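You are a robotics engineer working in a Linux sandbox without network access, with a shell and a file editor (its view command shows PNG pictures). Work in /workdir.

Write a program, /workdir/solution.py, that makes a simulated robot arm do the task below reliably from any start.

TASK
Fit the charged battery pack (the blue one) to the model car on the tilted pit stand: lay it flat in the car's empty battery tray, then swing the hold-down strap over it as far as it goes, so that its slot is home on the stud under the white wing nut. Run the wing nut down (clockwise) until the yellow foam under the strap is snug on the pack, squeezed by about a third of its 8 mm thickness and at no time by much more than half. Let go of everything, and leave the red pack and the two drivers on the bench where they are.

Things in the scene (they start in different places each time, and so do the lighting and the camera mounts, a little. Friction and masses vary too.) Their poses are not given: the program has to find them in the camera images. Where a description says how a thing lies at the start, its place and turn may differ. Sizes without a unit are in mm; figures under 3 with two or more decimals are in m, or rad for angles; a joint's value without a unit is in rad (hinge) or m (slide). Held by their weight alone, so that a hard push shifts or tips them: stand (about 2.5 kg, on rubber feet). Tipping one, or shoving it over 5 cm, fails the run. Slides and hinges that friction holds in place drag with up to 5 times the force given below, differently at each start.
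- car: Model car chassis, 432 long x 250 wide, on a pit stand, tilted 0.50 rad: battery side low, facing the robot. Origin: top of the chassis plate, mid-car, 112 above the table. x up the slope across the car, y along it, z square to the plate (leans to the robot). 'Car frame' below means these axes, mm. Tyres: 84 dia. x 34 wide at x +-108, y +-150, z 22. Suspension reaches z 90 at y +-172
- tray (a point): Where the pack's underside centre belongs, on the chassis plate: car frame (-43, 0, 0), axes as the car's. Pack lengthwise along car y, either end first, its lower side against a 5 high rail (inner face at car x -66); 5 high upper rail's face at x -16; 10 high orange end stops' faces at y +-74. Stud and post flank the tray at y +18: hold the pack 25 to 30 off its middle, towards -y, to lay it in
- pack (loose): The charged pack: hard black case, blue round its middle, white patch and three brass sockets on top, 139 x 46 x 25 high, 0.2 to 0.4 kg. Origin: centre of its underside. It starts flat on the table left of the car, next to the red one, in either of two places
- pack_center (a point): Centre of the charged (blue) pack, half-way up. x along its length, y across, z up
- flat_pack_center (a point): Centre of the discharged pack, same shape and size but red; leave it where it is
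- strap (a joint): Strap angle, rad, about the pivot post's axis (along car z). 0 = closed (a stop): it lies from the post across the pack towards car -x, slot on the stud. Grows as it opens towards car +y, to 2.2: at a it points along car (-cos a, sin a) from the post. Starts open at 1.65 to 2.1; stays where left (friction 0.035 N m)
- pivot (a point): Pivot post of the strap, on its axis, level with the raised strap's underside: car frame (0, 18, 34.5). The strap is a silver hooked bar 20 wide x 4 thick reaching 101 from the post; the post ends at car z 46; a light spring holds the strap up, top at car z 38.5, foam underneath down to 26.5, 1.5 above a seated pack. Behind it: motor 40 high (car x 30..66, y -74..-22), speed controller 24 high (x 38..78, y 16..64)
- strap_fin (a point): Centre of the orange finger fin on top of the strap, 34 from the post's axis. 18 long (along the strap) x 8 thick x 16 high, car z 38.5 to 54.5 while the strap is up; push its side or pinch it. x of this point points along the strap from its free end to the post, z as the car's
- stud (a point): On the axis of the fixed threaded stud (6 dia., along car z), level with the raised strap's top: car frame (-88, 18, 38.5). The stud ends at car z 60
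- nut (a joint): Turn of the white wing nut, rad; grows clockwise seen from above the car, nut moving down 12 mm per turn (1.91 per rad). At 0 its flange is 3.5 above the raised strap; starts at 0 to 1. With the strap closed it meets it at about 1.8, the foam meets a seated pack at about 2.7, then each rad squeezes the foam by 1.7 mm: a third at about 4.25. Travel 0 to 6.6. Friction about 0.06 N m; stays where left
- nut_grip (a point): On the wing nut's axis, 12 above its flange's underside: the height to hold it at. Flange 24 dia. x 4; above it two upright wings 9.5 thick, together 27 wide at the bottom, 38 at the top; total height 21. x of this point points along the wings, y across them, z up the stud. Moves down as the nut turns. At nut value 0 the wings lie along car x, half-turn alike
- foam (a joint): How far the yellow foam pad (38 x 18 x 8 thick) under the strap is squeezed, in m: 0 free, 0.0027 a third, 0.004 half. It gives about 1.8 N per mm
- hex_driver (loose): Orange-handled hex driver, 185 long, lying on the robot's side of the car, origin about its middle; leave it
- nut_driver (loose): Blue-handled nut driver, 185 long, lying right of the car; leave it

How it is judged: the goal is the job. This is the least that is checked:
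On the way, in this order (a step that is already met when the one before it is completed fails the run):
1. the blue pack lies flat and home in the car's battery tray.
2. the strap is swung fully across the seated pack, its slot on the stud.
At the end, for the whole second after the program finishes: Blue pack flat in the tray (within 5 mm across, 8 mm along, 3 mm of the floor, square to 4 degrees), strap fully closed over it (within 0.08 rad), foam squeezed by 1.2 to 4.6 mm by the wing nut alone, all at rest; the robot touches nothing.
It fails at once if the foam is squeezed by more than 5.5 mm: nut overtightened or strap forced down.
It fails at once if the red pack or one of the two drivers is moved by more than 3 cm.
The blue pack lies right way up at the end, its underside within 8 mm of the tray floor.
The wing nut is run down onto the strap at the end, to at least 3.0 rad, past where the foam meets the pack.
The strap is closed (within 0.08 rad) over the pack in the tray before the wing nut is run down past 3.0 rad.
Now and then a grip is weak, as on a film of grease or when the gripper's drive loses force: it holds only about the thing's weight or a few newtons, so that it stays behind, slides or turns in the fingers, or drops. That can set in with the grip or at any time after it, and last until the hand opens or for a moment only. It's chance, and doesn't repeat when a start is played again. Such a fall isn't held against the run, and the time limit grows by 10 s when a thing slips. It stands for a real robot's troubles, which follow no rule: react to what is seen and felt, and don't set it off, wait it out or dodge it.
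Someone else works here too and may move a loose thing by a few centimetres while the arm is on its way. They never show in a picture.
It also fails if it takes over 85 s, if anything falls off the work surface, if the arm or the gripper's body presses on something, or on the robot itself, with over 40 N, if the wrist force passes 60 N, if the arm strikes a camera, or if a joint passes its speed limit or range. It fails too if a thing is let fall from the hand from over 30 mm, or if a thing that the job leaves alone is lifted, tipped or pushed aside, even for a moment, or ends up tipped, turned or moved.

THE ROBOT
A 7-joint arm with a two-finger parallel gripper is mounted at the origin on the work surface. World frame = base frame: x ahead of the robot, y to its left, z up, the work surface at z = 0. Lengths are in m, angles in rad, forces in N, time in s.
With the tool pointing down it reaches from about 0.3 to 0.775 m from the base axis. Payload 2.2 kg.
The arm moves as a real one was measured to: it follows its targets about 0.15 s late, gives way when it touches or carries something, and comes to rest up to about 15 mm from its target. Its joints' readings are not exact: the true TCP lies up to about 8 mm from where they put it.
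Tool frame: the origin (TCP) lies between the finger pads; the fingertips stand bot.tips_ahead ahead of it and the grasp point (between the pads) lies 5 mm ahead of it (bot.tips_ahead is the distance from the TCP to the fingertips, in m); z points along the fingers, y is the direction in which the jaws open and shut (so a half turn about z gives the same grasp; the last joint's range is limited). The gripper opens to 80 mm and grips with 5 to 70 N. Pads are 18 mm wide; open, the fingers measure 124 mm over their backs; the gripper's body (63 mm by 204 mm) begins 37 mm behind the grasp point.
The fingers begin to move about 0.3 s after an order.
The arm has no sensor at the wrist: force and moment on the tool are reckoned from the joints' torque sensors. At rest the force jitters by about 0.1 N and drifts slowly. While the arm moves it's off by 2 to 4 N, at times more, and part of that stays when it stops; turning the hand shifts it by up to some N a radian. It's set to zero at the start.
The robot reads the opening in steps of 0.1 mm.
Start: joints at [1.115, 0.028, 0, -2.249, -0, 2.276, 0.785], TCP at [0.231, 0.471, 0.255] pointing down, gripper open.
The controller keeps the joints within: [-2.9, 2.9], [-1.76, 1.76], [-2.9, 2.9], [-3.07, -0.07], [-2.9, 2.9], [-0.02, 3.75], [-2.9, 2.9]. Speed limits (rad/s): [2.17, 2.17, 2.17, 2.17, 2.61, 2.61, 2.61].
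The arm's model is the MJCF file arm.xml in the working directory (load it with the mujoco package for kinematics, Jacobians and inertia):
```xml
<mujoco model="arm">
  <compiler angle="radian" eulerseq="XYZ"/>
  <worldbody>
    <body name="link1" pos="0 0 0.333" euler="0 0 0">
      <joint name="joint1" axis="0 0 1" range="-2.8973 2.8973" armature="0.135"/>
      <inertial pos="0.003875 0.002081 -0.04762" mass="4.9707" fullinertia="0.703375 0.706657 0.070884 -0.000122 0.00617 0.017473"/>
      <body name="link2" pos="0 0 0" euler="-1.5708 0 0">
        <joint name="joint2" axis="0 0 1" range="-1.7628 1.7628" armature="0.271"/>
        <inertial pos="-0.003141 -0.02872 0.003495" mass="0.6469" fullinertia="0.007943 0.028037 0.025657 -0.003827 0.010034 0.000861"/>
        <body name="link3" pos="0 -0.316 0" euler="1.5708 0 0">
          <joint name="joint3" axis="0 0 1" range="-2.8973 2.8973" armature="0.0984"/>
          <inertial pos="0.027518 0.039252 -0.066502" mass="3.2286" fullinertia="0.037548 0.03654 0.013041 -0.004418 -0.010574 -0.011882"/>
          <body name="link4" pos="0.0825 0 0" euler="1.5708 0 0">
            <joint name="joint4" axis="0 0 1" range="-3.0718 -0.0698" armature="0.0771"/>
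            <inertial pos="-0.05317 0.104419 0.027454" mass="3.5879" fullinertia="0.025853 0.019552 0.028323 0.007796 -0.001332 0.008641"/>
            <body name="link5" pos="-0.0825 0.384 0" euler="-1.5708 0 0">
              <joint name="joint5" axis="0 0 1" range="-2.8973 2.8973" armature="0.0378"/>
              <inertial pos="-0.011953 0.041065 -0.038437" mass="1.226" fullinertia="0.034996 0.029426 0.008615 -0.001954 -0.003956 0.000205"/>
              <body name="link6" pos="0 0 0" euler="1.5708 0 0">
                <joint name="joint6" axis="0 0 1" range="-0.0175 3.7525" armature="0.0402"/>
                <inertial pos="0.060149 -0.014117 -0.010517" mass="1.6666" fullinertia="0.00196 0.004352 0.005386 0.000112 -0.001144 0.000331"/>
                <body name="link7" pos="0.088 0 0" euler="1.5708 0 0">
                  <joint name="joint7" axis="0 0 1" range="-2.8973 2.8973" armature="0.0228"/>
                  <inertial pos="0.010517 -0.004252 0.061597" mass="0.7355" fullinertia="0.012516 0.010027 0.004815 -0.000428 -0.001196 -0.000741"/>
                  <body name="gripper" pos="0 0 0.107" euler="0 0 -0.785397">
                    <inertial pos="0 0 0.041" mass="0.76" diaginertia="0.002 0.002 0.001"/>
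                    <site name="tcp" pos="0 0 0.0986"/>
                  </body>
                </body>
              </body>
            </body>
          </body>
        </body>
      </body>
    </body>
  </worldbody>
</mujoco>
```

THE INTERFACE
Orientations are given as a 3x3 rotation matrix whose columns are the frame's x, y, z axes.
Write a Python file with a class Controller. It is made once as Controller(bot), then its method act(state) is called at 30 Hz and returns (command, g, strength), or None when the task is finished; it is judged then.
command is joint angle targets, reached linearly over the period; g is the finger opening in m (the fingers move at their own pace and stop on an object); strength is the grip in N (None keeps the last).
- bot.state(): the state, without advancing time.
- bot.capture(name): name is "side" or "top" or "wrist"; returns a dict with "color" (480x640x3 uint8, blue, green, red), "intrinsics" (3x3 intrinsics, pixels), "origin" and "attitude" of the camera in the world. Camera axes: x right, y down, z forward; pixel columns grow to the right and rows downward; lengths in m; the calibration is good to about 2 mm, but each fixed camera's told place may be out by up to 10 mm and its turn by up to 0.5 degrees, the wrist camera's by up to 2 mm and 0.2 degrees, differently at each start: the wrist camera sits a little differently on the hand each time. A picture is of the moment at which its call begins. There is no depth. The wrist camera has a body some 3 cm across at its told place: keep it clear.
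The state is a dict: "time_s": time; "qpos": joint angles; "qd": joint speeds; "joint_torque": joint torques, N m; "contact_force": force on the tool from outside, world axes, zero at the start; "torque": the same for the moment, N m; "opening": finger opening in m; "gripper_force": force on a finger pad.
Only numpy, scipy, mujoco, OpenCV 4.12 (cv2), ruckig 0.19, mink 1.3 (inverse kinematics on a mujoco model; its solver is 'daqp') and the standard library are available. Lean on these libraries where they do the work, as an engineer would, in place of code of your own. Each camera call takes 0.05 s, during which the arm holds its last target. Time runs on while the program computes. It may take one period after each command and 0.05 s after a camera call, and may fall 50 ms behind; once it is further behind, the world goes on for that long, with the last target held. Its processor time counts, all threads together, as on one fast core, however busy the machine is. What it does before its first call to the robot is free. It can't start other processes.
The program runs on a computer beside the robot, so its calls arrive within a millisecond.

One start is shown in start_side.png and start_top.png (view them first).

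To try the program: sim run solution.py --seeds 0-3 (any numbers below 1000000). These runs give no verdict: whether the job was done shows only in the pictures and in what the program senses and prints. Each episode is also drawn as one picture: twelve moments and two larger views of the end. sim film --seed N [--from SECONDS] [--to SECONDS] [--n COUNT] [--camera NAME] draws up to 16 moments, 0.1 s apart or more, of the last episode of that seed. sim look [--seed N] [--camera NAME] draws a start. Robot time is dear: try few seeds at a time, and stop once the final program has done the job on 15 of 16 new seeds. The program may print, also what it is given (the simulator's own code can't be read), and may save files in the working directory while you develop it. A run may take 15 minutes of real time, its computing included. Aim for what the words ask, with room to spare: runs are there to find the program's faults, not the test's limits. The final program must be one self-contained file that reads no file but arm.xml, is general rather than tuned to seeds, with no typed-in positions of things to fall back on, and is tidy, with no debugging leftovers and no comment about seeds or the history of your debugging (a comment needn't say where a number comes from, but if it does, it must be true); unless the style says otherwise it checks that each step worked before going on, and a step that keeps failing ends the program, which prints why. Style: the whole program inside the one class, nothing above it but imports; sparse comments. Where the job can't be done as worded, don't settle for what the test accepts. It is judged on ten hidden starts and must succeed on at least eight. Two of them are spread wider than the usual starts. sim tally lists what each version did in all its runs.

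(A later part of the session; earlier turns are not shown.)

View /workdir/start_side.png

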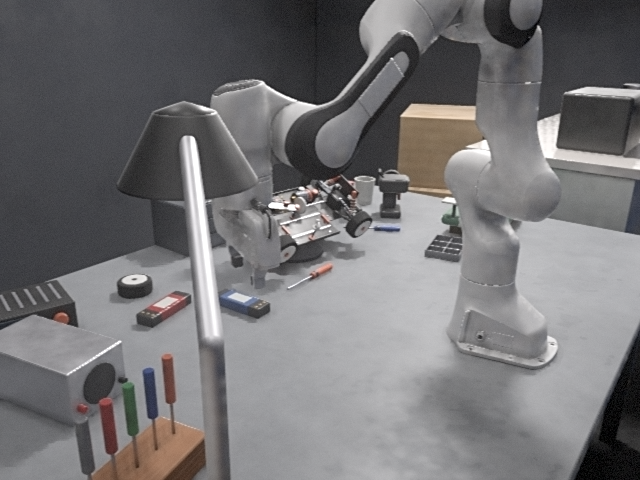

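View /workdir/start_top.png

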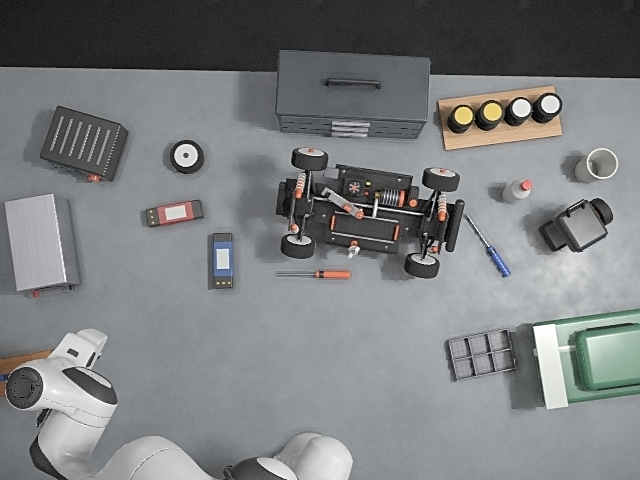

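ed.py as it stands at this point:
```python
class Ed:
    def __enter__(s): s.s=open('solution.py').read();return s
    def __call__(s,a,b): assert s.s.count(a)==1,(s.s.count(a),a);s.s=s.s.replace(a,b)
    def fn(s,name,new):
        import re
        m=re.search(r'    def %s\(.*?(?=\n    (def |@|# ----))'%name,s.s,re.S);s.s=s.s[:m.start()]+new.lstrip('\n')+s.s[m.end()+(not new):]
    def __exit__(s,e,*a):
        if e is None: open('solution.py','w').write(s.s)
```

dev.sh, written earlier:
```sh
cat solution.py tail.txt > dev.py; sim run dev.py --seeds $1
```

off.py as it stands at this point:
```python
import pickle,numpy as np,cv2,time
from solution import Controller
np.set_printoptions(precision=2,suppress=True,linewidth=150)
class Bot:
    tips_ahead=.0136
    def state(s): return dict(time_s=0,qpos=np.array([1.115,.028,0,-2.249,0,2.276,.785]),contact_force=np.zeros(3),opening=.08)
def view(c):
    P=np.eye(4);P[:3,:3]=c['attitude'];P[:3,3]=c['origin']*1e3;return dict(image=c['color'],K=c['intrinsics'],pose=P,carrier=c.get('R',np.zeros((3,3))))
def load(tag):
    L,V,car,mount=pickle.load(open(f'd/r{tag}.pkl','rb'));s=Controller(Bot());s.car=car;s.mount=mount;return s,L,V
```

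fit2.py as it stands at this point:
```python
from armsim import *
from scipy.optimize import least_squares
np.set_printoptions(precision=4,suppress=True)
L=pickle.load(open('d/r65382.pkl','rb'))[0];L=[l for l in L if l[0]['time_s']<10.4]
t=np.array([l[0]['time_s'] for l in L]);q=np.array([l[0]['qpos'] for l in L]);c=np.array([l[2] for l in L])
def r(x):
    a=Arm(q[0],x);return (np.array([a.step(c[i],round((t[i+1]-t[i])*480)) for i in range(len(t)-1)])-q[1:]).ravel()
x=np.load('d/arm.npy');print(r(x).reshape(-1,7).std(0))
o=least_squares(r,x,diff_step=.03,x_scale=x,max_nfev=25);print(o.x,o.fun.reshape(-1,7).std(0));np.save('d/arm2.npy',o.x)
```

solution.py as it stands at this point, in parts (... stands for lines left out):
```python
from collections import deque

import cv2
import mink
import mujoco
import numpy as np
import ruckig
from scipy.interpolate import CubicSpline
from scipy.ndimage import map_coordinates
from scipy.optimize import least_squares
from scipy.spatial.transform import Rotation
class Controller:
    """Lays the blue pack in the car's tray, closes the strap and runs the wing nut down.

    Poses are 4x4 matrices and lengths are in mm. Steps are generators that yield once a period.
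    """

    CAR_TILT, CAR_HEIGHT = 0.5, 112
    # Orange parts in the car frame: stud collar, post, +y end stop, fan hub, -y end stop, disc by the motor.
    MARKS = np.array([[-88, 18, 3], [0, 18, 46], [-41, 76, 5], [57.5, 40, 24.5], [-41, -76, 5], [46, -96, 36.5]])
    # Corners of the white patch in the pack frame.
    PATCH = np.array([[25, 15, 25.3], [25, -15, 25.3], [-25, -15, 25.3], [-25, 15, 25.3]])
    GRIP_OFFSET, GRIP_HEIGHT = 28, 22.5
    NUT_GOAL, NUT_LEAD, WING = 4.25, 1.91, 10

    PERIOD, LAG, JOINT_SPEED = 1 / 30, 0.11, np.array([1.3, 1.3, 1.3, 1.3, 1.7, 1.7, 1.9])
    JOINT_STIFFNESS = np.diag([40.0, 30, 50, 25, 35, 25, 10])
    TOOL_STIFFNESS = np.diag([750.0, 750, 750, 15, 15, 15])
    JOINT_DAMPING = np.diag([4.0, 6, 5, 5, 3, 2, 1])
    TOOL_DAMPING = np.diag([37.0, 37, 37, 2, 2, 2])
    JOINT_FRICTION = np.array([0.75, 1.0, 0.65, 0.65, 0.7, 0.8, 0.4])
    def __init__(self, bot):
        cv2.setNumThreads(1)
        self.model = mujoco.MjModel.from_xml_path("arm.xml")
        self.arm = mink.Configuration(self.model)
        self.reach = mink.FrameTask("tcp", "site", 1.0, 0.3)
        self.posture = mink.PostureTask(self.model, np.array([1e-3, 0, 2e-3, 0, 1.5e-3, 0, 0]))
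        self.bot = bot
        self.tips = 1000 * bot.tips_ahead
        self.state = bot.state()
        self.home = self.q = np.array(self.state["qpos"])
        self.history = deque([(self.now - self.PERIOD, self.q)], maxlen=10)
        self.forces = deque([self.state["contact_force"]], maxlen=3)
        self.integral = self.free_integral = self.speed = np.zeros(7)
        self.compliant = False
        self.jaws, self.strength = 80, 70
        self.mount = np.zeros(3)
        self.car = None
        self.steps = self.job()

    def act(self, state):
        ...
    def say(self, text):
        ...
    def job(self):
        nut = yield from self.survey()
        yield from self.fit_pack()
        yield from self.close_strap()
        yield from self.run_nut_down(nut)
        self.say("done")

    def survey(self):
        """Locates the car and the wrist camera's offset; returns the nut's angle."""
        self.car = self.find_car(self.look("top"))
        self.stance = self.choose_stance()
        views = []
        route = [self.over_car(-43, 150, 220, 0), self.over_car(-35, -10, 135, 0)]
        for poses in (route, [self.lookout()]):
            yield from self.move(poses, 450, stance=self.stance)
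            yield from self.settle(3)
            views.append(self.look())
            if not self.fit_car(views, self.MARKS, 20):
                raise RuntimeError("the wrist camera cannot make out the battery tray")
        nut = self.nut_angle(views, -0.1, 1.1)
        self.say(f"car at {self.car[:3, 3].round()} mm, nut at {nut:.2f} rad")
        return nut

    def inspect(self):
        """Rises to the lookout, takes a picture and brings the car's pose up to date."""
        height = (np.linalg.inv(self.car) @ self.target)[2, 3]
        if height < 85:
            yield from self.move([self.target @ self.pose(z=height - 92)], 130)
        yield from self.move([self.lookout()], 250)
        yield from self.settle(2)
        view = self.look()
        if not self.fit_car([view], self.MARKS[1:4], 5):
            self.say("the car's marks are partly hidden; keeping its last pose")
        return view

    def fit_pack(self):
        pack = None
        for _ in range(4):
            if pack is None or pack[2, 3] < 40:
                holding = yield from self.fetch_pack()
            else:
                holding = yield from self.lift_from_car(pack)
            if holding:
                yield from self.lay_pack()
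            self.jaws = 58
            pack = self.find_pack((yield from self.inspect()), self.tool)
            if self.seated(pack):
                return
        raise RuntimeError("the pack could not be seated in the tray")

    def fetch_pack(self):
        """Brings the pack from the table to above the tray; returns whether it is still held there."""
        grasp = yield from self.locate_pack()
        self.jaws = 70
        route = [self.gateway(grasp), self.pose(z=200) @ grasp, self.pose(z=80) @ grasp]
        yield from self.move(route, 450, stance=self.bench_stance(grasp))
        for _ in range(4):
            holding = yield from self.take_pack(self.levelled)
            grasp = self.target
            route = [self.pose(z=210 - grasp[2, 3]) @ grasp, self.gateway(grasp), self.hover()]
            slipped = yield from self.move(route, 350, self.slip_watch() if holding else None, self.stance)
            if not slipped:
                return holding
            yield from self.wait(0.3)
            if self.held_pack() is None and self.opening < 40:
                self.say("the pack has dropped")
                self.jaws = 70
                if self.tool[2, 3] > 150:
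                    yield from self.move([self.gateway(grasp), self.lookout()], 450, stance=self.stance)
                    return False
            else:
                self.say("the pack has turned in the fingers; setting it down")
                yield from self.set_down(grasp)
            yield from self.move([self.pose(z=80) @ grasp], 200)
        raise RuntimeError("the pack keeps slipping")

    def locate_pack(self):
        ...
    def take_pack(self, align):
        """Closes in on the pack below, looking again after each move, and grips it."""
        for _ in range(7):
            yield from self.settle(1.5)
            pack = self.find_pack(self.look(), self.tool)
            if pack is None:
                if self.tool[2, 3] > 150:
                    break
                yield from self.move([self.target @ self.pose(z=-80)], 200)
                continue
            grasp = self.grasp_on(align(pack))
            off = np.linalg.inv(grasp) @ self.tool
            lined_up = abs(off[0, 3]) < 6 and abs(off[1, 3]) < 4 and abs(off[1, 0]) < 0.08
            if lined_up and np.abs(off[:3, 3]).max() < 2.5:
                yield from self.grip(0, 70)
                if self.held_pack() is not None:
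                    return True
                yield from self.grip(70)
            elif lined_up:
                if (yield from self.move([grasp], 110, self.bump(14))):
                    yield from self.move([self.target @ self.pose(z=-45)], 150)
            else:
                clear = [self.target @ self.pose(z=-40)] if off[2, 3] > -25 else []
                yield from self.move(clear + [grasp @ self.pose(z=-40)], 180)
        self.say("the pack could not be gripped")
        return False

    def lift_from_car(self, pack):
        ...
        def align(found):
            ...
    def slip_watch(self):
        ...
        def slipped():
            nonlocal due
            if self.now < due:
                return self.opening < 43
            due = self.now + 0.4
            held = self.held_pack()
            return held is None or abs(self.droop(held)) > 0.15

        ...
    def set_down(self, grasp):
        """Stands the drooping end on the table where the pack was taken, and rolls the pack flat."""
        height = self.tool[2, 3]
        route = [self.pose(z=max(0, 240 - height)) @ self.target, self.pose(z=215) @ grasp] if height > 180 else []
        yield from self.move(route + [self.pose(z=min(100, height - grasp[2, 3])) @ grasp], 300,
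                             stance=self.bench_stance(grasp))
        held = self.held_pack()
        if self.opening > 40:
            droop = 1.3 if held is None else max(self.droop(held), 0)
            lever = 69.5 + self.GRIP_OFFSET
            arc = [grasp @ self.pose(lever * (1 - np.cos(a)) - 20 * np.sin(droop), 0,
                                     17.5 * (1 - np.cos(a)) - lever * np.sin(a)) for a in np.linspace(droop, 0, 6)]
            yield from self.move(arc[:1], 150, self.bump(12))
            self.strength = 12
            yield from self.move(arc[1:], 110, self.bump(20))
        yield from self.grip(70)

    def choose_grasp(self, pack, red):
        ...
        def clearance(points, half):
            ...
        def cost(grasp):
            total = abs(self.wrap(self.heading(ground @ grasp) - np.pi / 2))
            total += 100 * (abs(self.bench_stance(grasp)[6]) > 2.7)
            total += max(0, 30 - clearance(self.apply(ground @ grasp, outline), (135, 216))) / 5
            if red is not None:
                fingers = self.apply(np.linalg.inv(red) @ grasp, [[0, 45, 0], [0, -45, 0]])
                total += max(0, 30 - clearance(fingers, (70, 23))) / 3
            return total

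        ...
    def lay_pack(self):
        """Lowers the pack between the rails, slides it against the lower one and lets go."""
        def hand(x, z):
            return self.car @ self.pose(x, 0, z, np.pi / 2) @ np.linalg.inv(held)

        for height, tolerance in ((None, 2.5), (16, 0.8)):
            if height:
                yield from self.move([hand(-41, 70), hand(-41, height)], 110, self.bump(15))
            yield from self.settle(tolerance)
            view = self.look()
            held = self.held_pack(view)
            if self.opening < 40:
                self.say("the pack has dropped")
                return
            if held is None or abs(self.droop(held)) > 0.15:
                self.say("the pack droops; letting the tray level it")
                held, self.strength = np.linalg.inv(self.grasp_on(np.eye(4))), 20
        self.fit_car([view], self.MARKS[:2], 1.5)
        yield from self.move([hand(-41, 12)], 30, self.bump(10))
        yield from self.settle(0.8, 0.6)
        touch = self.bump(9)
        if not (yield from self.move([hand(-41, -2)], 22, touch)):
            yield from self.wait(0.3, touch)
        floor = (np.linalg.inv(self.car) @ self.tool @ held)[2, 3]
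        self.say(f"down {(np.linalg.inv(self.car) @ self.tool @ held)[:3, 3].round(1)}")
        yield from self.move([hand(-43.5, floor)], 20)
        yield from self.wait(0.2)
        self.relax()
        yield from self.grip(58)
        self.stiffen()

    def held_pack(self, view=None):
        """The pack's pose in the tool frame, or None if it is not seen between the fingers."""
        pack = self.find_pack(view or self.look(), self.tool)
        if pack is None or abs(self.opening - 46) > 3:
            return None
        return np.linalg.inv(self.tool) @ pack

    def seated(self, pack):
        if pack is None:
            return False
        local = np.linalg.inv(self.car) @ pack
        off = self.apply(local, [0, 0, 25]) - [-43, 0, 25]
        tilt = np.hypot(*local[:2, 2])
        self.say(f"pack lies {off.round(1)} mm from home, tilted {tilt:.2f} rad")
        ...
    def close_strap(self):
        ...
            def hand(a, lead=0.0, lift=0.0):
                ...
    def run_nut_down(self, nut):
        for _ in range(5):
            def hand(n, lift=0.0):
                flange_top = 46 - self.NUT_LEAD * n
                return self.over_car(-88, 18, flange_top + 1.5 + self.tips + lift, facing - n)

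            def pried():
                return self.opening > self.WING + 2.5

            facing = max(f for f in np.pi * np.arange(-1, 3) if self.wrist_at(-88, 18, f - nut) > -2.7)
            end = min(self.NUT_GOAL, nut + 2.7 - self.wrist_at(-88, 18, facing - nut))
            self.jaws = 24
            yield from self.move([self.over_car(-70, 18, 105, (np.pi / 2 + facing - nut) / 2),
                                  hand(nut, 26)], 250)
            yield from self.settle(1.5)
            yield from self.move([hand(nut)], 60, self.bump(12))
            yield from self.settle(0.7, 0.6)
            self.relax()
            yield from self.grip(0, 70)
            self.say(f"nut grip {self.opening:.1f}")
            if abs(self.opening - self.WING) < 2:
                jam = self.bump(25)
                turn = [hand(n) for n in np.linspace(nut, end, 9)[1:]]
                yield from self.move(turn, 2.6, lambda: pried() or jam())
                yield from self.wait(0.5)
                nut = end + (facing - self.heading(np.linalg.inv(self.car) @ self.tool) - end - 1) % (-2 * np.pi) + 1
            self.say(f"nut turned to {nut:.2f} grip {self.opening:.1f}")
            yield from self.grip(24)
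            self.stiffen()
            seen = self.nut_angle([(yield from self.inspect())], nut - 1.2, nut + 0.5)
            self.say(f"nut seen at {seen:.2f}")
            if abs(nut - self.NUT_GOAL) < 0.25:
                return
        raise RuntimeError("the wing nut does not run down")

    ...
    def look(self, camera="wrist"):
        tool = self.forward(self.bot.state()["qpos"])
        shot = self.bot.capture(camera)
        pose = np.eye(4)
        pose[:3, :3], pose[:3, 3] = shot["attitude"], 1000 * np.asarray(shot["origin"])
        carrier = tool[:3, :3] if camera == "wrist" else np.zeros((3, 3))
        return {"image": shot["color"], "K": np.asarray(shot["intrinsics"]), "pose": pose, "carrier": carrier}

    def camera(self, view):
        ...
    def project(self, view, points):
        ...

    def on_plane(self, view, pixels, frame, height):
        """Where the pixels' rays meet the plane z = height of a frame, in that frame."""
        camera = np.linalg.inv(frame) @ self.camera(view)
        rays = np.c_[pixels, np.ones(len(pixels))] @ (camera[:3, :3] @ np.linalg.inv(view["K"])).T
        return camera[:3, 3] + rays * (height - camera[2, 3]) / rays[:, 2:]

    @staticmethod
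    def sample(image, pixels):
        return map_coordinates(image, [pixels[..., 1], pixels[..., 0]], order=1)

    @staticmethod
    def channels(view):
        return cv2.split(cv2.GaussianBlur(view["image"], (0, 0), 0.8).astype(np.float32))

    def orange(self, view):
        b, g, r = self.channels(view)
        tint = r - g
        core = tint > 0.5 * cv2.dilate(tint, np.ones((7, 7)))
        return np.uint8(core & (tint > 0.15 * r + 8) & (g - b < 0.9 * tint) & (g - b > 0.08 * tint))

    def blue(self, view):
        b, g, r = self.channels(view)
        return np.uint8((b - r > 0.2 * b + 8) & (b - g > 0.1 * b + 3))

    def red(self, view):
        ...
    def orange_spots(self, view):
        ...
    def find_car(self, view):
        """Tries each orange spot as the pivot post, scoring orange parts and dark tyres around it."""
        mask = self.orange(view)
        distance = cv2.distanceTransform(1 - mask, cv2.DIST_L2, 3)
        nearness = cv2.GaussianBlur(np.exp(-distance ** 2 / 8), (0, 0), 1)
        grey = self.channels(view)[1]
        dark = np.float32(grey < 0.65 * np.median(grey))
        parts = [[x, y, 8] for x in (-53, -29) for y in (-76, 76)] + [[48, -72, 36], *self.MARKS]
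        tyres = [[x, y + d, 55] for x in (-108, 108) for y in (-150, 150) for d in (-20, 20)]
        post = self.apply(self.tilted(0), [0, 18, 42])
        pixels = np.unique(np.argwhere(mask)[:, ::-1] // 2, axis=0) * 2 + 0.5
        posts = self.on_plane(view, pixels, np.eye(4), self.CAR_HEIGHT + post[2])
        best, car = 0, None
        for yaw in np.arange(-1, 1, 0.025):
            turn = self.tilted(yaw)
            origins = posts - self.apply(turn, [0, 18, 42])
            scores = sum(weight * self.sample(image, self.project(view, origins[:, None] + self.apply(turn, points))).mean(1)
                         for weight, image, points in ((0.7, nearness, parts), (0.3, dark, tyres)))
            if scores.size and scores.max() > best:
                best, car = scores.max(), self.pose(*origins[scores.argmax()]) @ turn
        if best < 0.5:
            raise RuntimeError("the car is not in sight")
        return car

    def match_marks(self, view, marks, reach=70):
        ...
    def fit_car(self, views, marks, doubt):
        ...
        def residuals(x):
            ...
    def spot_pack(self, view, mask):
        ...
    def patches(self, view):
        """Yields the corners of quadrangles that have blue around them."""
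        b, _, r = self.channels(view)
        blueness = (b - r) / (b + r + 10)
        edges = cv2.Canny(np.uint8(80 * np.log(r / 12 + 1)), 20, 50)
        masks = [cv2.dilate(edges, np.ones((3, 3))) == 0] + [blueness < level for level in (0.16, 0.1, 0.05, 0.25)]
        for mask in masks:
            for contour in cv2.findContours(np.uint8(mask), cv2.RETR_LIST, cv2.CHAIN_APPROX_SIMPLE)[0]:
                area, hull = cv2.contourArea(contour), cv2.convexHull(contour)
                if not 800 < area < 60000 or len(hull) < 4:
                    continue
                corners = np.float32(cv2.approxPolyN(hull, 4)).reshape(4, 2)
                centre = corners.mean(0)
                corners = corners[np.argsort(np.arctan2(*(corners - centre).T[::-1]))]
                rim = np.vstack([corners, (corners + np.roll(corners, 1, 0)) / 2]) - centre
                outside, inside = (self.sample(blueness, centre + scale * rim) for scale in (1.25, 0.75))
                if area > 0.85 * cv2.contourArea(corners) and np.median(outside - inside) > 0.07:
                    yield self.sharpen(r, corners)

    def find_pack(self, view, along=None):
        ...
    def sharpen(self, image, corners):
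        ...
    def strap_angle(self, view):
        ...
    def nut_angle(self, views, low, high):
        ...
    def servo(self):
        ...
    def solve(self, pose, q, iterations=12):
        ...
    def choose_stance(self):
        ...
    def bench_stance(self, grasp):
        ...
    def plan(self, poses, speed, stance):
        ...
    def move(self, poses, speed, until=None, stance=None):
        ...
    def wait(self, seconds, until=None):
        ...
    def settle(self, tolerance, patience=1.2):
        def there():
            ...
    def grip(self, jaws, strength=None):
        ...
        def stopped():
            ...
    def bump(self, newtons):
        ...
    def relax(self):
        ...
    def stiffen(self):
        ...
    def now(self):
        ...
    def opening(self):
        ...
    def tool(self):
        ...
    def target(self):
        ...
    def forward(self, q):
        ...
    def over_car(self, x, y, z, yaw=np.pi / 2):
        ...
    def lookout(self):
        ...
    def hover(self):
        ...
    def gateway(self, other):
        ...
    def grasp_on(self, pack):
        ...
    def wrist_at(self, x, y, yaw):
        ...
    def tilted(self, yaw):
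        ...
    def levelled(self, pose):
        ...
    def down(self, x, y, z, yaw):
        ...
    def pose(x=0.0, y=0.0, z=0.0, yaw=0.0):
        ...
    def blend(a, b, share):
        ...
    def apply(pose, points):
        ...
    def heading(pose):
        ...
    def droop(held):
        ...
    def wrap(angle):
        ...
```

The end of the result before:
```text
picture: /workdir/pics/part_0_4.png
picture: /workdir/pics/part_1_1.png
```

```bash
cd /workdir; cat > t4.py <<'E'
from off import *
s,L,V=load(65382)
print([(round(v['t'],1),[c.mean(0).astype(int).tolist() for c in s.patches(v)]) for v in V[4:12]])
E
python t4.py; python - <<'E'
from ed import Ed
with Ed() as r:
    r("""                if area > 0.85 * cv2.contourArea(corners) and np.median(outside - inside) > 0.07:""","""                framed = np.median(outside) > 0.09 and np.median(np.abs(inside)) < 0.08
                if framed and area > 0.9 * cv2.contourArea(corners):""")
    r("of quadrangles that","of colourless quadrangles that")
E
python t4.py; cat > ba3.py <<'E'
from off import *
import sys
from scipy.optimize import least_squares
from scipy.spatial.transform import Rotation as Rot
s,L,V=load(65382);sets=[(s.car,[v for v in V if v['name']=='wrist' and (v['t']<7 or v['t']>34)])]
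s0=Controller(Bot());top=view(pickle.load(open('d/p_top.pkl','rb')));W=[view(c) for c in pickle.load(open('d/probe.pkl','rb'))[0]]
s0.car=s0.find_car(top);s0.fit_car([W[4]],s.MARKS,20);sets.append((s0.car,W[3:]))
obs=[];s.mount*=0;n=0
for k,(car,Vs) in enumerate(sets):
    s.car=car
    for v in Vs:
        p,m=s.match_marks(v,s.MARKS,15);ok=m<11
        if v.get('t',0)>50: ok[0]=False
        obs.append((k,n,v,p,ok));n+=1
def res(x,sp=False):
    M=s.MARKS+x[:18].reshape(6,3);P=x[20:38].reshape(2,9);T=x[38:].reshape(-1,3);r=[]
    for k,i,v,p,ok in obs:
        X=s.apply(np.linalg.inv(v['pose']),s.apply(sets[k][0],Rot.from_rotvec(P[k,3:6]/1e3).apply(M)+P[k,:3]+T[i])-v['carrier']@P[k,6:])
        u=X[:,:2]/X[:,2:];K=v['K'];r.append(((u*(1+x[19]/100+x[18]/100*(u*u).sum(1)[:,None])*K[0,0]+K[:2,2]-p)*ok[:,None]).ravel())
    if sp: print(np.array(r));print(M,x[18:20],P,T,sep='\n')
    return np.r_[np.ravel(r)*2.5,x[:18]/np.array([[.2,.2,1],[.1,.1,.3],[.2,.5,.4],[2,2,2],[.2,.5,.4],[3,3,3]]).ravel(),x[19],T.ravel()/.7,P[:,6:].ravel()/1.2,P[:,3:5].ravel()/8]
res(least_squares(res,np.zeros(38+3*n),loss='soft_l1').x,True)
E
python ba3.py
```

```text
[(10.9, [[303, 242], [303, 241], [303, 241], [303, 241], [303, 241]]), (12.1, [[584, 357], [323, 235], [323, 235], [323, 235], [323, 235], [323, 235]]), (13.3, [[324, 293], [324, 293], [324, 293], [324, 293]]), (14.0, [[609, 457], [325, 295], [325, 295], [325, 295], [325, 295]]), (14.4, [[611, 459], [325, 295], [325, 295], [325, 295], [325, 295]]), (14.8, [[593, 410], [325, 295], [325, 295], [325, 295], [325, 295]]), (15.4, [[568, 362], [325, 295], [325, 295], [325, 295], [325, 295]]), (18.9, [[324, 208], [324, 208], [324, 208], [324, 208], [324, 208]])]
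[(10.9, [[303, 242], [303, 241], [303, 241], [303, 241], [303, 241]]), (12.1, [[323, 235], [323, 235], [323, 235], [323, 235], [323, 235]]), (13.3, [[324, 293], [324, 293], [324, 293], [324, 293]]), (14.0, [[325, 295], [325, 295], [325, 295], [325, 295]]), (14.4, [[325, 295], [325, 295], [325, 295], [325, 295]]), (14.8, [[325, 295], [325, 295], [325, 295], [325, 295]]), (15.4, [[325, 295], [325, 295], [325, 295], [325, 295]]), (18.9, [[324, 208], [324, 208], [324, 208], [324, 208], [324, 208]])]
[[-0.16 -0.29  0.41  0.53  0.01  0.51 -0.04 -0.05 -0.   -0.14 -0.21 -0.35]
 [ 0.04 -0.1  -0.16  0.03  0.42 -0.23 -0.12 -0.12  0.28  0.1  -0.36  0.73]
 [-0.   -0.   -0.    0.   -0.   -0.    0.25 -0.08 -0.   -0.   -1.    0.17]
 [ 0.06  0.02  0.    0.   -0.   -0.    0.    0.   -0.    0.    0.    0.  ]
 [-0.05  0.32  0.18 -0.2  -0.08  0.11 -0.05 -0.13 -0.    0.    0.    0.  ]
 [-0.11  0.36  0.15 -0.31 -0.01  0.14 -0.04 -0.1  -0.    0.    0.    0.  ]
 [-0.    0.   -0.07  0.18  0.23 -0.22 -0.12 -0.   -0.    0.   -0.    0.  ]
 [-0.    0.    0.09  0.02  0.01 -0.21 -0.11  0.15 -0.    0.   -0.    0.  ]
 [-0.    0.    0.16 -0.06 -0.07 -0.09 -0.1   0.14 -0.    0.   -0.    0.  ]
 [-0.36  0.49  0.17  0.24  0.64 -0.34 -0.65  0.15  0.37 -0.29 -0.05 -0.35]
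 [-0.21 -0.17 -0.31 -0.15  0.7   0.02 -0.02 -0.18  1.06  0.9  -0.17  0.13]
 [-1.32  1.43 -0.34 -0.09  0.34 -0.08 -0.1   0.01  0.25 -0.25  5.38  0.08]
 [-3.35  1.81  0.05 -0.62  0.12  0.72  0.2  -0.11  0.04 -0.3  -0.    0.  ]
 [ 0.04 -0.31  0.    0.    0.09  0.01  0.06  0.45 -0.43 -0.09  0.    0.  ]
 [ 0.01 -0.36 -0.15  1.01 -0.18 -0.1   0.   -0.   12.71 -0.21  0.    0.  ]
 [ 0.29 -1.03  0.21 -0.15 -0.37  0.52  0.   -0.   -0.47  0.27  0.   -0.  ]
 [ 0.05  0.04 -0.13 -0.28 -0.35  0.76  0.31 -0.27  0.08  0.21 -0.   -0.  ]]
[[-87.89  18.06   3.57]
 [ -0.06  18.    45.76]
 [-40.97  76.08   5.07]
 [ 57.88  39.94  24.8 ]
 [-40.94 -76.64   5.26]
 [ 46.47 -98.38  31.96]]
[-1.47  0.99]
[[  0.2    0.24  -1.77   2.47   0.29   2.71  -1.23  -0.89   0.  ]
 [ -0.06   1.05  -0.64 -10.89  -6.23   1.1    0.15  -1.21   0.02]]
[[ 0.03 -0.29  0.67]
 [ 0.03 -0.12 -0.37]
 [ 1.39  0.14 -2.04]
 [-1.09  0.33  0.2 ]
 [-0.01  0.08  0.08]
 [-0.03  0.07  0.11]
 [-0.06 -0.04  0.08]
 [-0.02 -0.09 -0.01]
 [ 0.03 -0.07  0.06]
 [-0.85  0.31 -0.28]
 [ 0.07 -0.18  0.23]
 [-0.21  0.24 -0.79]
 [-0.29  0.04 -0.15]
 [ 0.36  0.27 -0.02]
 [ 0.07 -0.26  0.83]
 [ 0.56 -0.53  0.33]
 [ 0.11  0.05 -0.1 ]]
```

View /workdir/pics/part_0_4.png

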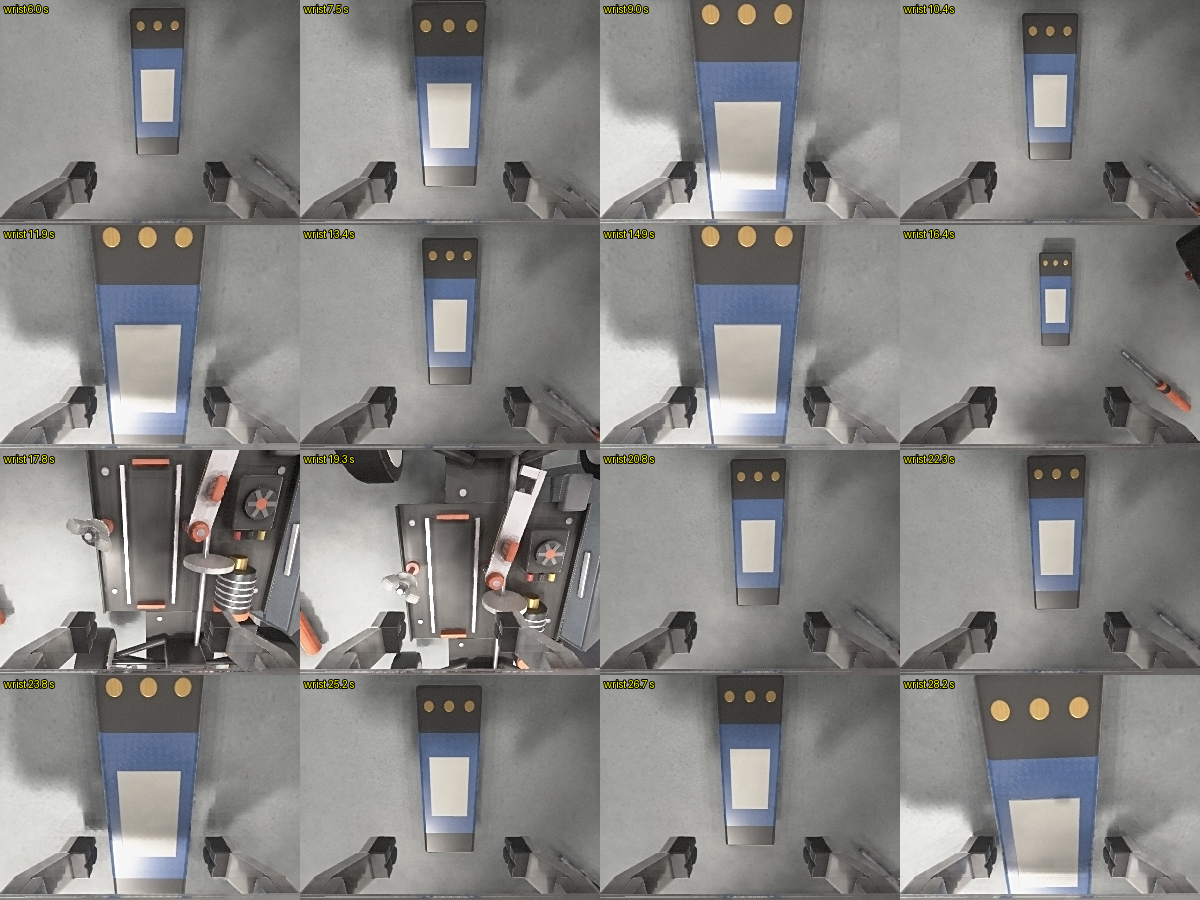

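```bash
cd /workdir; python - <<'E'
from ed import Ed
with Ed() as r:
    r("-y end stop, disc by the motor.","-y end stop.")
    r("[[-88, 18, 3], [0, 18, 46], [-41, 76, 5], [57.5, 40, 24.5], [-41, -76, 5], [46, -96, 36.5]]","[[-88, 18, 3.5], [0, 18, 46], [-41, 76, 5], [58, 40, 25], [-41, -76, 5]]")
    r("[[48, -72, 36], *self.MARKS]","[[48, -72, 36], [46, -98, 32], *self.MARKS]")
    r("28, 22.5","27, 22")
    r.fn('survey','''
    def survey(self):
        """Locates the car, roughly from above and then with the wrist camera; returns the nut's angle."""
        self.car = self.find_car(self.look("top"))
        self.stance = self.choose_stance()
        views = []
        for route in ([self.gateway(self.target)], []):
            yield from self.move(route + [self.lookout()], 450, stance=self.stance)
            yield from self.settle(2)
            views.append(self.look())
            found = self.fit_car(views[-1], self.MARKS, 20)
        if not found:
            raise RuntimeError("the wrist camera cannot make out the battery tray")
        nut = self.nut_angle(views, -0.05, 1.05)
        self.say(f"car at {self.car[:3, 3].round()} mm, nut at {nut:.2f} rad")
        return nut
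''')
    r.fn('match_marks','''
    def match_marks(self, view, marks, reach):
        """The orange spot that goes with each mark, allowing a common shift of up to `reach` pixels."""
        spots = self.orange_spots(view)
        offsets = spots - self.project(view, self.apply(self.car, marks))[:, None]
        shifts = np.vstack([[0, 0], offsets[np.linalg.norm(offsets, axis=2) < reach]])
        misses = np.linalg.norm(offsets - shifts[:, None, None], axis=3)
        return spots[misses[np.minimum(misses.min(2), 20).sum(1).argmin()].argmin(1)]
''')
    r.fn('fit_car','''
    def fit_car(self, view, marks, doubt):
        """Refines the car's pose, known to about `doubt` mm; False, and no change, if the fit is poor."""
        seen = self.match_marks(view, marks, 15 + 3.5 * doubt)
        spread = doubt * np.array([1, 1, 0.3, 3e-4, 3e-4, 3e-3])

        def residuals(x):
            car = self.car @ self.nudge(x * spread)
            lean = (car[2, :2] - [np.sin(self.CAR_TILT), 0]) / 0.008
            return np.r_[(self.project(view, self.apply(car, marks)) - seen).ravel(), 0.7 * x, 0.7 * lean]

        fit = least_squares(residuals, np.zeros(6), loss="soft_l1", max_nfev=40)
        good = np.mean(np.linalg.norm(fit.fun[:seen.size].reshape(-1, 2), axis=1) < 4) > 0.65
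        if good:
            self.car = self.car @ self.nudge(fit.x * spread)
        return good
''')
    r("self.fit_car([view], self.MARKS[1:4]","self.fit_car(view, self.MARKS[1:4]");r("self.fit_car([view], self.MARKS[:2]","self.fit_car(view, self.MARKS[:2]")
    r("""    @staticmethod
    def blend(""","""    @staticmethod
    def nudge(change):
        pose = np.eye(4)
        pose[:3, 3], pose[:3, :3] = change[:3], cv2.Rodrigues(change[3:])[0]
        return pose

    @staticmethod
    def blend(""")
    r.fn('sharpen','')
    r("yield self.sharpen(r, corners)","yield np.float64(corners)")
    r.fn('find_pack','''
    def pack_guesses(self, view, expected):
        if expected is not None:
            yield expected
        for corners in islice(self.patches(view), 2):
            fits = [cv2.solvePnPGeneric(self.PATCH, np.roll(corners, first, 0), view["K"], None) for first in (0, 1)]
            for _, turns, shifts, _ in sorted(fits, key=lambda fit: fit[3][0, 0]):
                yield self.camera(view) @ self.nudge(np.r_[shifts[0], turns[0]].ravel())
        on_table = self.spot_pack(view, self.blue(view))
        if on_table is not None:
            yield on_table

    def fit_edges(self, view, pack):
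        """Fits the edges of the patch and the band; returns the pose and the share of edges that agree."""
        lengthwise = [([x, 15 * s, 25.3], [0, s, 0]) for s in (-1, 1) for x in np.linspace(-22, 22, 12)]
        crosswise = [([reach * s, y, 25.3], [s, 0, 0]) for reach, half in ((25, 12), (43, 18))
                     for s in (-1, 1) for y in np.linspace(-half, half, 8)]
        points, outward = np.array(lengthwise + crosswise).transpose(1, 0, 2)
        on_band = np.abs(points[:, :1]) > 30
        b, _, r = self.channels(view)
        spread = np.array([4, 4, 4, 0.07, 0.07, 0.07])
        for reach in (14, 6, 3):
            pixels = self.project(view, self.apply(pack, points))
            normals = self.project(view, self.apply(pack, points + outward)) - pixels
            normals /= np.linalg.norm(normals, axis=1, keepdims=True)
            across = np.arange(-reach, reach + 0.1, 0.5)
            probes = pixels[:, None] + across[:, None] * normals[:, None]
            falls = -np.gradient(np.where(on_band, self.sample(b, probes), self.sample(r, probes)), axis=1)
            peak = np.abs(across - across[falls.argmax(1), None]) <= 2
            weights = peak * np.maximum(falls - 0.4 * falls.max(1, keepdims=True), 1e-6)
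            edges = pixels + (weights @ across / weights.sum(1))[:, None] * normals
            clear = falls.max(1) > 1.5

            def residuals(x):
                expected = self.project(view, self.apply(pack @ self.nudge(x * spread), points))
                return np.r_[clear * ((expected - edges) * normals).sum(1), 0.7 * x]

            fit = least_squares(residuals, np.zeros(6), loss="cauchy", f_scale=reach / 4, max_nfev=8)
            pack = pack @ self.nudge(fit.x * spread)
        agree = clear & (np.abs(fit.fun[:-6]) < 1.3)
        return pack, min(agree[:len(lengthwise)].mean(), agree[len(lengthwise):].mean(), 2 * agree[on_band[:, 0]].mean())

    def find_pack(self, view, expected=None):
        """Pose of the blue pack with its x the way of the hand's, or None if its top is not seen."""
        best, pack = 0.4, None
        for guess in self.pack_guesses(view, expected):
            fitted, share = self.fit_edges(view, guess)
            if share > best and fitted[2, 3] > -15:
                best, pack = share, fitted @ self.pose(yaw=np.pi * (fitted[:3, 0] @ view["carrier"][:, 0] < 0))
            if best > 0.65:
                break
        return pack
''')
    r("from collections import deque\n","from collections import deque\nfrom itertools import islice\n")
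    r("order=1)",'order=1, mode="nearest")')
    r("""    @staticmethod
    def channels(view):
        return cv2.split(cv2.GaussianBlur(view["image"], (0, 0), 0.8).astype(np.float32))

""","")
    r("""        return {"image": shot["color"],""","""        bgr = cv2.split(cv2.GaussianBlur(shot["color"], (0, 0), 0.8).astype(np.float32))
        return {"bgr": bgr,""")
    r.s=r.s.replace("self.channels(view)",'view["bgr"]')
    r("(yield from self.inspect()), self.tool)","(yield from self.inspect()), self.car @ self.pose(-43, yaw=np.pi / 2))")
    r.fn('held_pack','''
    def held_pack(self, view=None):
        """The pack's pose in the tool frame, or None if it is not seen between the fingers."""
        pack = self.find_pack(view or self.look(), self.tool @ self.held)
        if pack is None or abs(self.opening - 46) > 3:
            return None
        self.held = np.linalg.inv(self.tool) @ pack
        return self.held
''')
    r("        self.car = None\n","        self.car = self.held = None\n")
    r("""        for _ in range(7):
            yield from self.settle(1.5)
            pack = self.find_pack(self.look(), self.tool)""","""        pack = None
        for _ in range(7):
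            yield from self.settle(1.5)
            pack = self.find_pack(self.look(), pack)""")
    r("""                yield from self.grip(0, 70)
                if self.held_pack() is not None:
                    return True
                yield from self.grip(70)""","""                self.held = np.linalg.inv(self.tool) @ pack
                yield from self.grip(0, 70)
                if self.held_pack() is not None:
                    # The jaws centre the pack, so any sideways offset seen is the camera's own.
                    self.mount[1] -= np.clip(self.apply(self.held, [0, 0, 25])[1], -2.5, 2.5)
                    return True
                yield from self.grip(64)""")
    r("[grasp], 110, self.bump(14)","[grasp], 70, self.bump(12)")
    r.s=r.s.replace("self.jaws = 70","self.jaws = 64").replace("self.grip(70)","self.grip(64)").replace("droop(held)) > 0.15","droop(held)) > 0.28")
    r("total = abs(self.wrap(self.heading(ground @ grasp) - np.pi / 2))","wrist = self.bench_stance(grasp)[6]")
    r("total += 100 * (abs(self.bench_stance(grasp)[6]) > 2.7)","total = abs(wrist - self.stance[6]) + 100 * (abs(wrist) > 2.7)")
    r("> -2.7)","> -2.76)");r("nut + 2.7 -","nut + 2.76 -")
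open('tail.txt','w').write('''
import pickle,time
Base=Controller
class Spy:
    def __init__(s,b): s.b=b;s.tips_ahead=b.tips_ahead;s.state=b.state
    def capture(s,n): s.last=s.b.capture(n);return s.last
class Controller(Base):
    def __init__(s,bot):
        np.set_printoptions(precision=2,suppress=True,linewidth=150)
        s.L=[];s.V=[];super().__init__(Spy(bot));s.f=None;s.lh=None
    def look(s,camera='wrist'):
        v=super().look(camera);w=dict(v,t=s.now,name=camera,tool=s.tool,image=s.bot.last['color'],bgr=None,car=s.car,mount=s.mount.copy())
        if s.f is None: tag=int(v['pose'][0,3]*100);print('tag',tag);s.f=open(f'd/s{tag}.pkl','wb',0)
        pickle.dump((s.L,w),s.f);s.L=[]
        return v
    def held_pack(s,*a):
        h=super().held_pack(*a)
        if h is None or s.lh is None or abs(s.droop(h)-s.droop(s.lh))>.03: s.say('  held '+('None' if h is None else f"{s.apply(h,[0,0,25])} droop {s.droop(h):.2f}")+f' open {s.opening:.1f} gf {s.state["gripper_force"]:.0f}');s.lh=h
        return h
    def fit_car(s,v,m,d):
        c=s.car;g=super().fit_car(v,m,d);sh=(np.linalg.inv(c)@s.car)[:3,3];ms=np.linalg.norm(s.match_marks(v,m,10)-s.project(v,s.apply(s.car,m)),axis=1)
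        if not g or abs(sh).max()>1.5 or ms.max()>3: s.say(f'  fit {g} {sh} yaw {s.heading(s.car):.2f} miss {ms.round(1)}'+(f' q {s.q.round(1)}' if d>10 else ''))
        return g
    def act(s,st):
        try: r=super().act(st)
        except Exception:
            import traceback;print(traceback.format_exc());r=None
        if r is None: s.look('top')
        else: s.L.append((st,s.q,r[0],s.tool,s.target))
        return r
''')
s=open('off.py').read()
s=s.replace("return dict(image=c['color'],","return dict(bgr=bgr(c['color']),image=c['color'],")
s=s[:s.index('def load')]+'''def bgr(i): return cv2.split(cv2.GaussianBlur(i,(0,0),.8).astype(np.float32))
def load(tag):
    L=[];V=[];f=open(f'd/s{tag}.pkl','rb')
    try:
        while 1: l,v=pickle.load(f);L+=l;V.append(v);v['bgr']=bgr(v['image'])
    except EOFError: pass
    s=Controller(Bot());s.car=V[-1]['car'];s.mount=V[-1]['mount'];return s,L,V
'''
open('off.py','w').write(s)
E
python - <<'E'
from off import *
L,V,car,m=pickle.load(open('d/r65382.pkl','rb'));s=Controller(Bot());s.car=car
for v in V[3:12]+V[-10:-3]:
    if v['name']=='top': continue
    v['bgr']=bgr(v['image']);t=time.time();p=s.find_pack(v);t=time.time()-t
    print(round(v['t'],1),round(t,3),None if p is None else (p[:3,2:].T.ravel(),s.fit_edges(v,p)[1],s.fit_edges(v,p@s.pose(2,2,2,.03))[1],s.fit_edges(v,p@s.pose(18))[1]))
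E
bash dev.sh 4-7
```

```text
10.9 0.027 (array([  0.02,   0.  ,   1.  , 512.29, 254.06,   0.07]), np.float64(1.0), np.float64(1.0), np.float64(0.25))
12.1 0.017 (array([  0.02,  -0.  ,   1.  , 511.87, 254.31,  -0.31]), np.float64(0.75), np.float64(0.75), np.float64(0.375))
13.3 0.073 (array([  0.01,   0.  ,   1.  , 511.66, 254.59,  -0.39]), np.float64(0.53125), np.float64(0.53125), np.float64(0.4375))
14.0 0.017 (array([  0.01,  -0.  ,   1.  , 511.77, 254.88,  -0.29]), np.float64(0.71875), np.float64(0.71875), np.float64(0.4375))
14.4 0.017 (array([  0.  ,  -0.02,   1.  , 514.88, 257.29,  13.06]), np.float64(0.75), np.float64(0.75), np.float64(0.4375))
14.8 0.018 (array([  0.02,   0.  ,   1.  , 504.76, 251.56,  39.91]), np.float64(0.75), np.float64(0.75), np.float64(0.4375))
15.4 0.019 (array([ -0.  ,  -0.01,   1.  , 512.99, 257.2 ,  39.42]), np.float64(0.75), np.float64(0.75), np.float64(0.4375))
18.9 0.02 (array([  0.03,  -0.01,   1.  , 511.4 , 253.8 ,  -0.04]), np.float64(0.75), np.float64(0.75), np.float64(0.375))
33.4 0.02 (array([  -0.53,    0.03,    0.85,  507.47, -193.16,  220.8 ]), np.float64(0.75), np.float64(0.75), np.float64(0.4375))
33.8 0.019 (array([  -0.48,    0.06,    0.87,  478.67, -167.85,  182.65]), np.float64(0.75), np.float64(0.75), np.float64(0.4375))
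34.4 0.02 (array([  -0.47,    0.08,    0.88,  469.08, -164.52,  168.56]), np.float64(0.75), np.float64(0.75), np.float64(0.4375))
36.5 0.023 (array([  -0.48,    0.06,    0.88,  502.82, -170.75,  107.39]), np.float64(0.75), np.float64(0.75), np.float64(0.4375))
42.8 0.019 (array([  -0.48,    0.07,    0.87,  508.14, -171.9 ,   91.83]), np.float64(1.0), np.float64(1.0), np.float64(0.3333333333333333))
42.8 0.021 (array([  -0.48,    0.07,    0.87,  508.12, -171.88,   91.82]), np.float64(1.0), np.float64(1.0), np.float64(0.3333333333333333))
52.1 0.026 None
seed 4: ran (65.45 s, 0.25 s of it while the program computed)
  peaks (forces smoothed over 0.04 s; joint_speed as a share of its limit): {'wrist_N': 13.9, 'joint_speed': 0.75}
  printed:
    tag 35658
      2.5 s    fit True [ 7.59 -3.05 -5.25] yaw -0.19 miss [2.7 0.4 0.5 0.4 2.4] q [ 0.6  0.1 -0.6 -2.6 -0.8  3.1  0.2]
      3.2 s  car at [614.  -7. 111.] mm, nut at 0.63 rad
      8.8 s    held [25.42  0.67 -2.24] droop -0.03 open 45.6 gf 70
     10.4 s    held [25.12 -0.13 -1.75] droop 0.09 open 45.6 gf 70
     15.1 s    fit True [-1.63  0.75  0.89] yaw -0.19 miss [0.6 0.3]
     17.2 s  down [-40.4  -0.1   4.7]
     21.6 s  pack lies [-0.3  2.   7.3] mm from home, tilted 0.11 rad
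     25.3 s    held [26.5  -0.11 -6.  ] droop -0.10 open 45.6 gf 70
     31.8 s  down [-40.7   0.    0.6]
     35.7 s    fit True [ 0.41 -0.98 -1.72] yaw -0.19 miss [0.3 0.4 0.4]
     35.7 s  pack lies [-0.3  1.2  2.9] mm from home, tilted 0.04 rad
     45.1 s  strap at -0.026 rad
     49.2 s  nut grip 20.6
     49.2 s  nut turned to 0.63 grip 20.6
     52.1 s  nut seen at 0.67
     56.4 s  nut grip 10.4
     60.0 s  nut turned to 4.25 grip 10.4
     64.0 s  nut seen at 4.29
     64.0 s  done
seed 5: ran (46.16 s, 0.26 s of it while the program computed)
  peaks (forces smoothed over 0.04 s; joint_speed as a share of its limit): {'wrist_N': 11.75, 'joint_speed': 0.75}
  printed:
    tag 36674
      2.7 s    fit True [ 3.04 -2.43 -0.32] yaw -0.11 miss [0.5 0.3 0.3 0.2 0.8] q [-0.3  0.2  0.1 -2.5 -0.1  3.2 -0.7]
      3.2 s  car at [ 648. -111.  113.] mm, nut at 0.05 rad
     11.6 s    held [29.37  1.05 -4.  ] droop 0.11 open 45.6 gf 70
     12.0 s    held [29.47 -0.04 -4.46] droop -0.04 open 45.6 gf 70
     12.4 s    held [29.41 -0.   -4.07] droop 0.11 open 45.6 gf 70
     12.8 s    held [29.52 -0.03 -4.3 ] droop -0.03 open 45.6 gf 70
     17.2 s    fit True [-1.55  0.01 -0.22] yaw -0.12 miss [0.1 0.1]
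     19.9 s  down [-40.    0.3   2.3]
     23.7 s  pack lies [-0.   1.4  3.2] mm from home, tilted 0.06 rad
     32.9 s  strap at -0.014 rad
     36.9 s  nut grip 10.5
     41.0 s  nut turned to 4.24 grip 10.5
     44.8 s  nut seen at 4.22
     44.8 s  done
seed 6: ran (70.58 s, 0.32 s of it while the program computed)
  peaks (forces smoothed over 0.04 s; joint_speed as a share of its limit): {'wrist_N': 9.1, 'joint_speed': 0.79}
  printed:
    tag 39214
      4.8 s    fit True [-1.18  3.98  2.26] yaw -0.08 miss [0.1 0.7 1.3 0.5 1. ] q [-1.7  0.4  1.4 -2.5 -1.4  2.9  0.1]
      5.4 s  car at [ 584. -109.  114.] mm, nut at 0.95 rad
     13.1 s    held [25.38  1.5  -2.7 ] droop -0.03 open 45.6 gf 70
     21.4 s    fit True [-2.65  0.31 -0.79] yaw -0.08 miss [0.3 0.3]
     23.8 s  down [-39.8   1.7   7. ]
     27.6 s    fit True [ 1.99 -1.15 -0.57] yaw -0.07 miss [1.  0.7 0.6]
     27.6 s  pack lies [-1.  1.  6.] mm from home, tilted 0.09 rad
     31.2 s    held [26.35 -0.28 -5.43] droop -0.09 open 45.6 gf 70
     37.8 s  down [-40.    0.1  -0.7]
     42.0 s  pack lies [-0.3  0.5  0.3] mm from home, tilted 0.02 rad
     51.2 s  strap at -0.017 rad
     54.6 s  nut grip 10.3
     57.7 s  nut turned to 3.80 grip 10.2
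     61.5 s  nut seen at 3.82
     64.7 s  nut grip 10.2
     66.1 s  nut turned to 4.24 grip 10.2
     69.2 s  nut seen at 4.22
     69.2 s  done
seed 7: stopped at 43.64 s: the force at the wrist passed 60 N (43.64 s, 0.28 s of it while the program computed)
  peaks (forces smoothed over 0.04 s; joint_speed as a share of its limit): {'wrist_N': 63.22, 'joint_speed': 0.74}
  printed:
    tag 35050
      2.5 s    fit True [-1.27  0.98  2.31] yaw -0.13 miss [0.9 0.2 0.6 0.4 1.4] q [ 0.3  0.1 -0.4 -2.6 -0.5  3.2 -0.2]
      3.2 s  car at [612. -33. 113.] mm, nut at 0.29 rad
      9.5 s    held [26.31 -0.07 -1.88] droop -0.03 open 45.6 gf 70
     18.7 s  down [-40.6   0.    0.9]
     22.5 s  pack lies [-0.4  1.3  2.8] mm from home, tilted 0.04 rad
     32.0 s  strap at -0.017 rad
     36.1 s  nut grip 10.3
     41.5 s  nut turned to 4.18 grip 10.3
seed 4 drawn, picture: /workdir/pics/film_12_4.png
seed 5 drawn, picture: /workdir/pics/film_12_5.png
seed 6 drawn, picture: /workdir/pics/film_12_6.png
seed 7 drawn, picture: /workdir/pics/film_12_7.png
4 run
```

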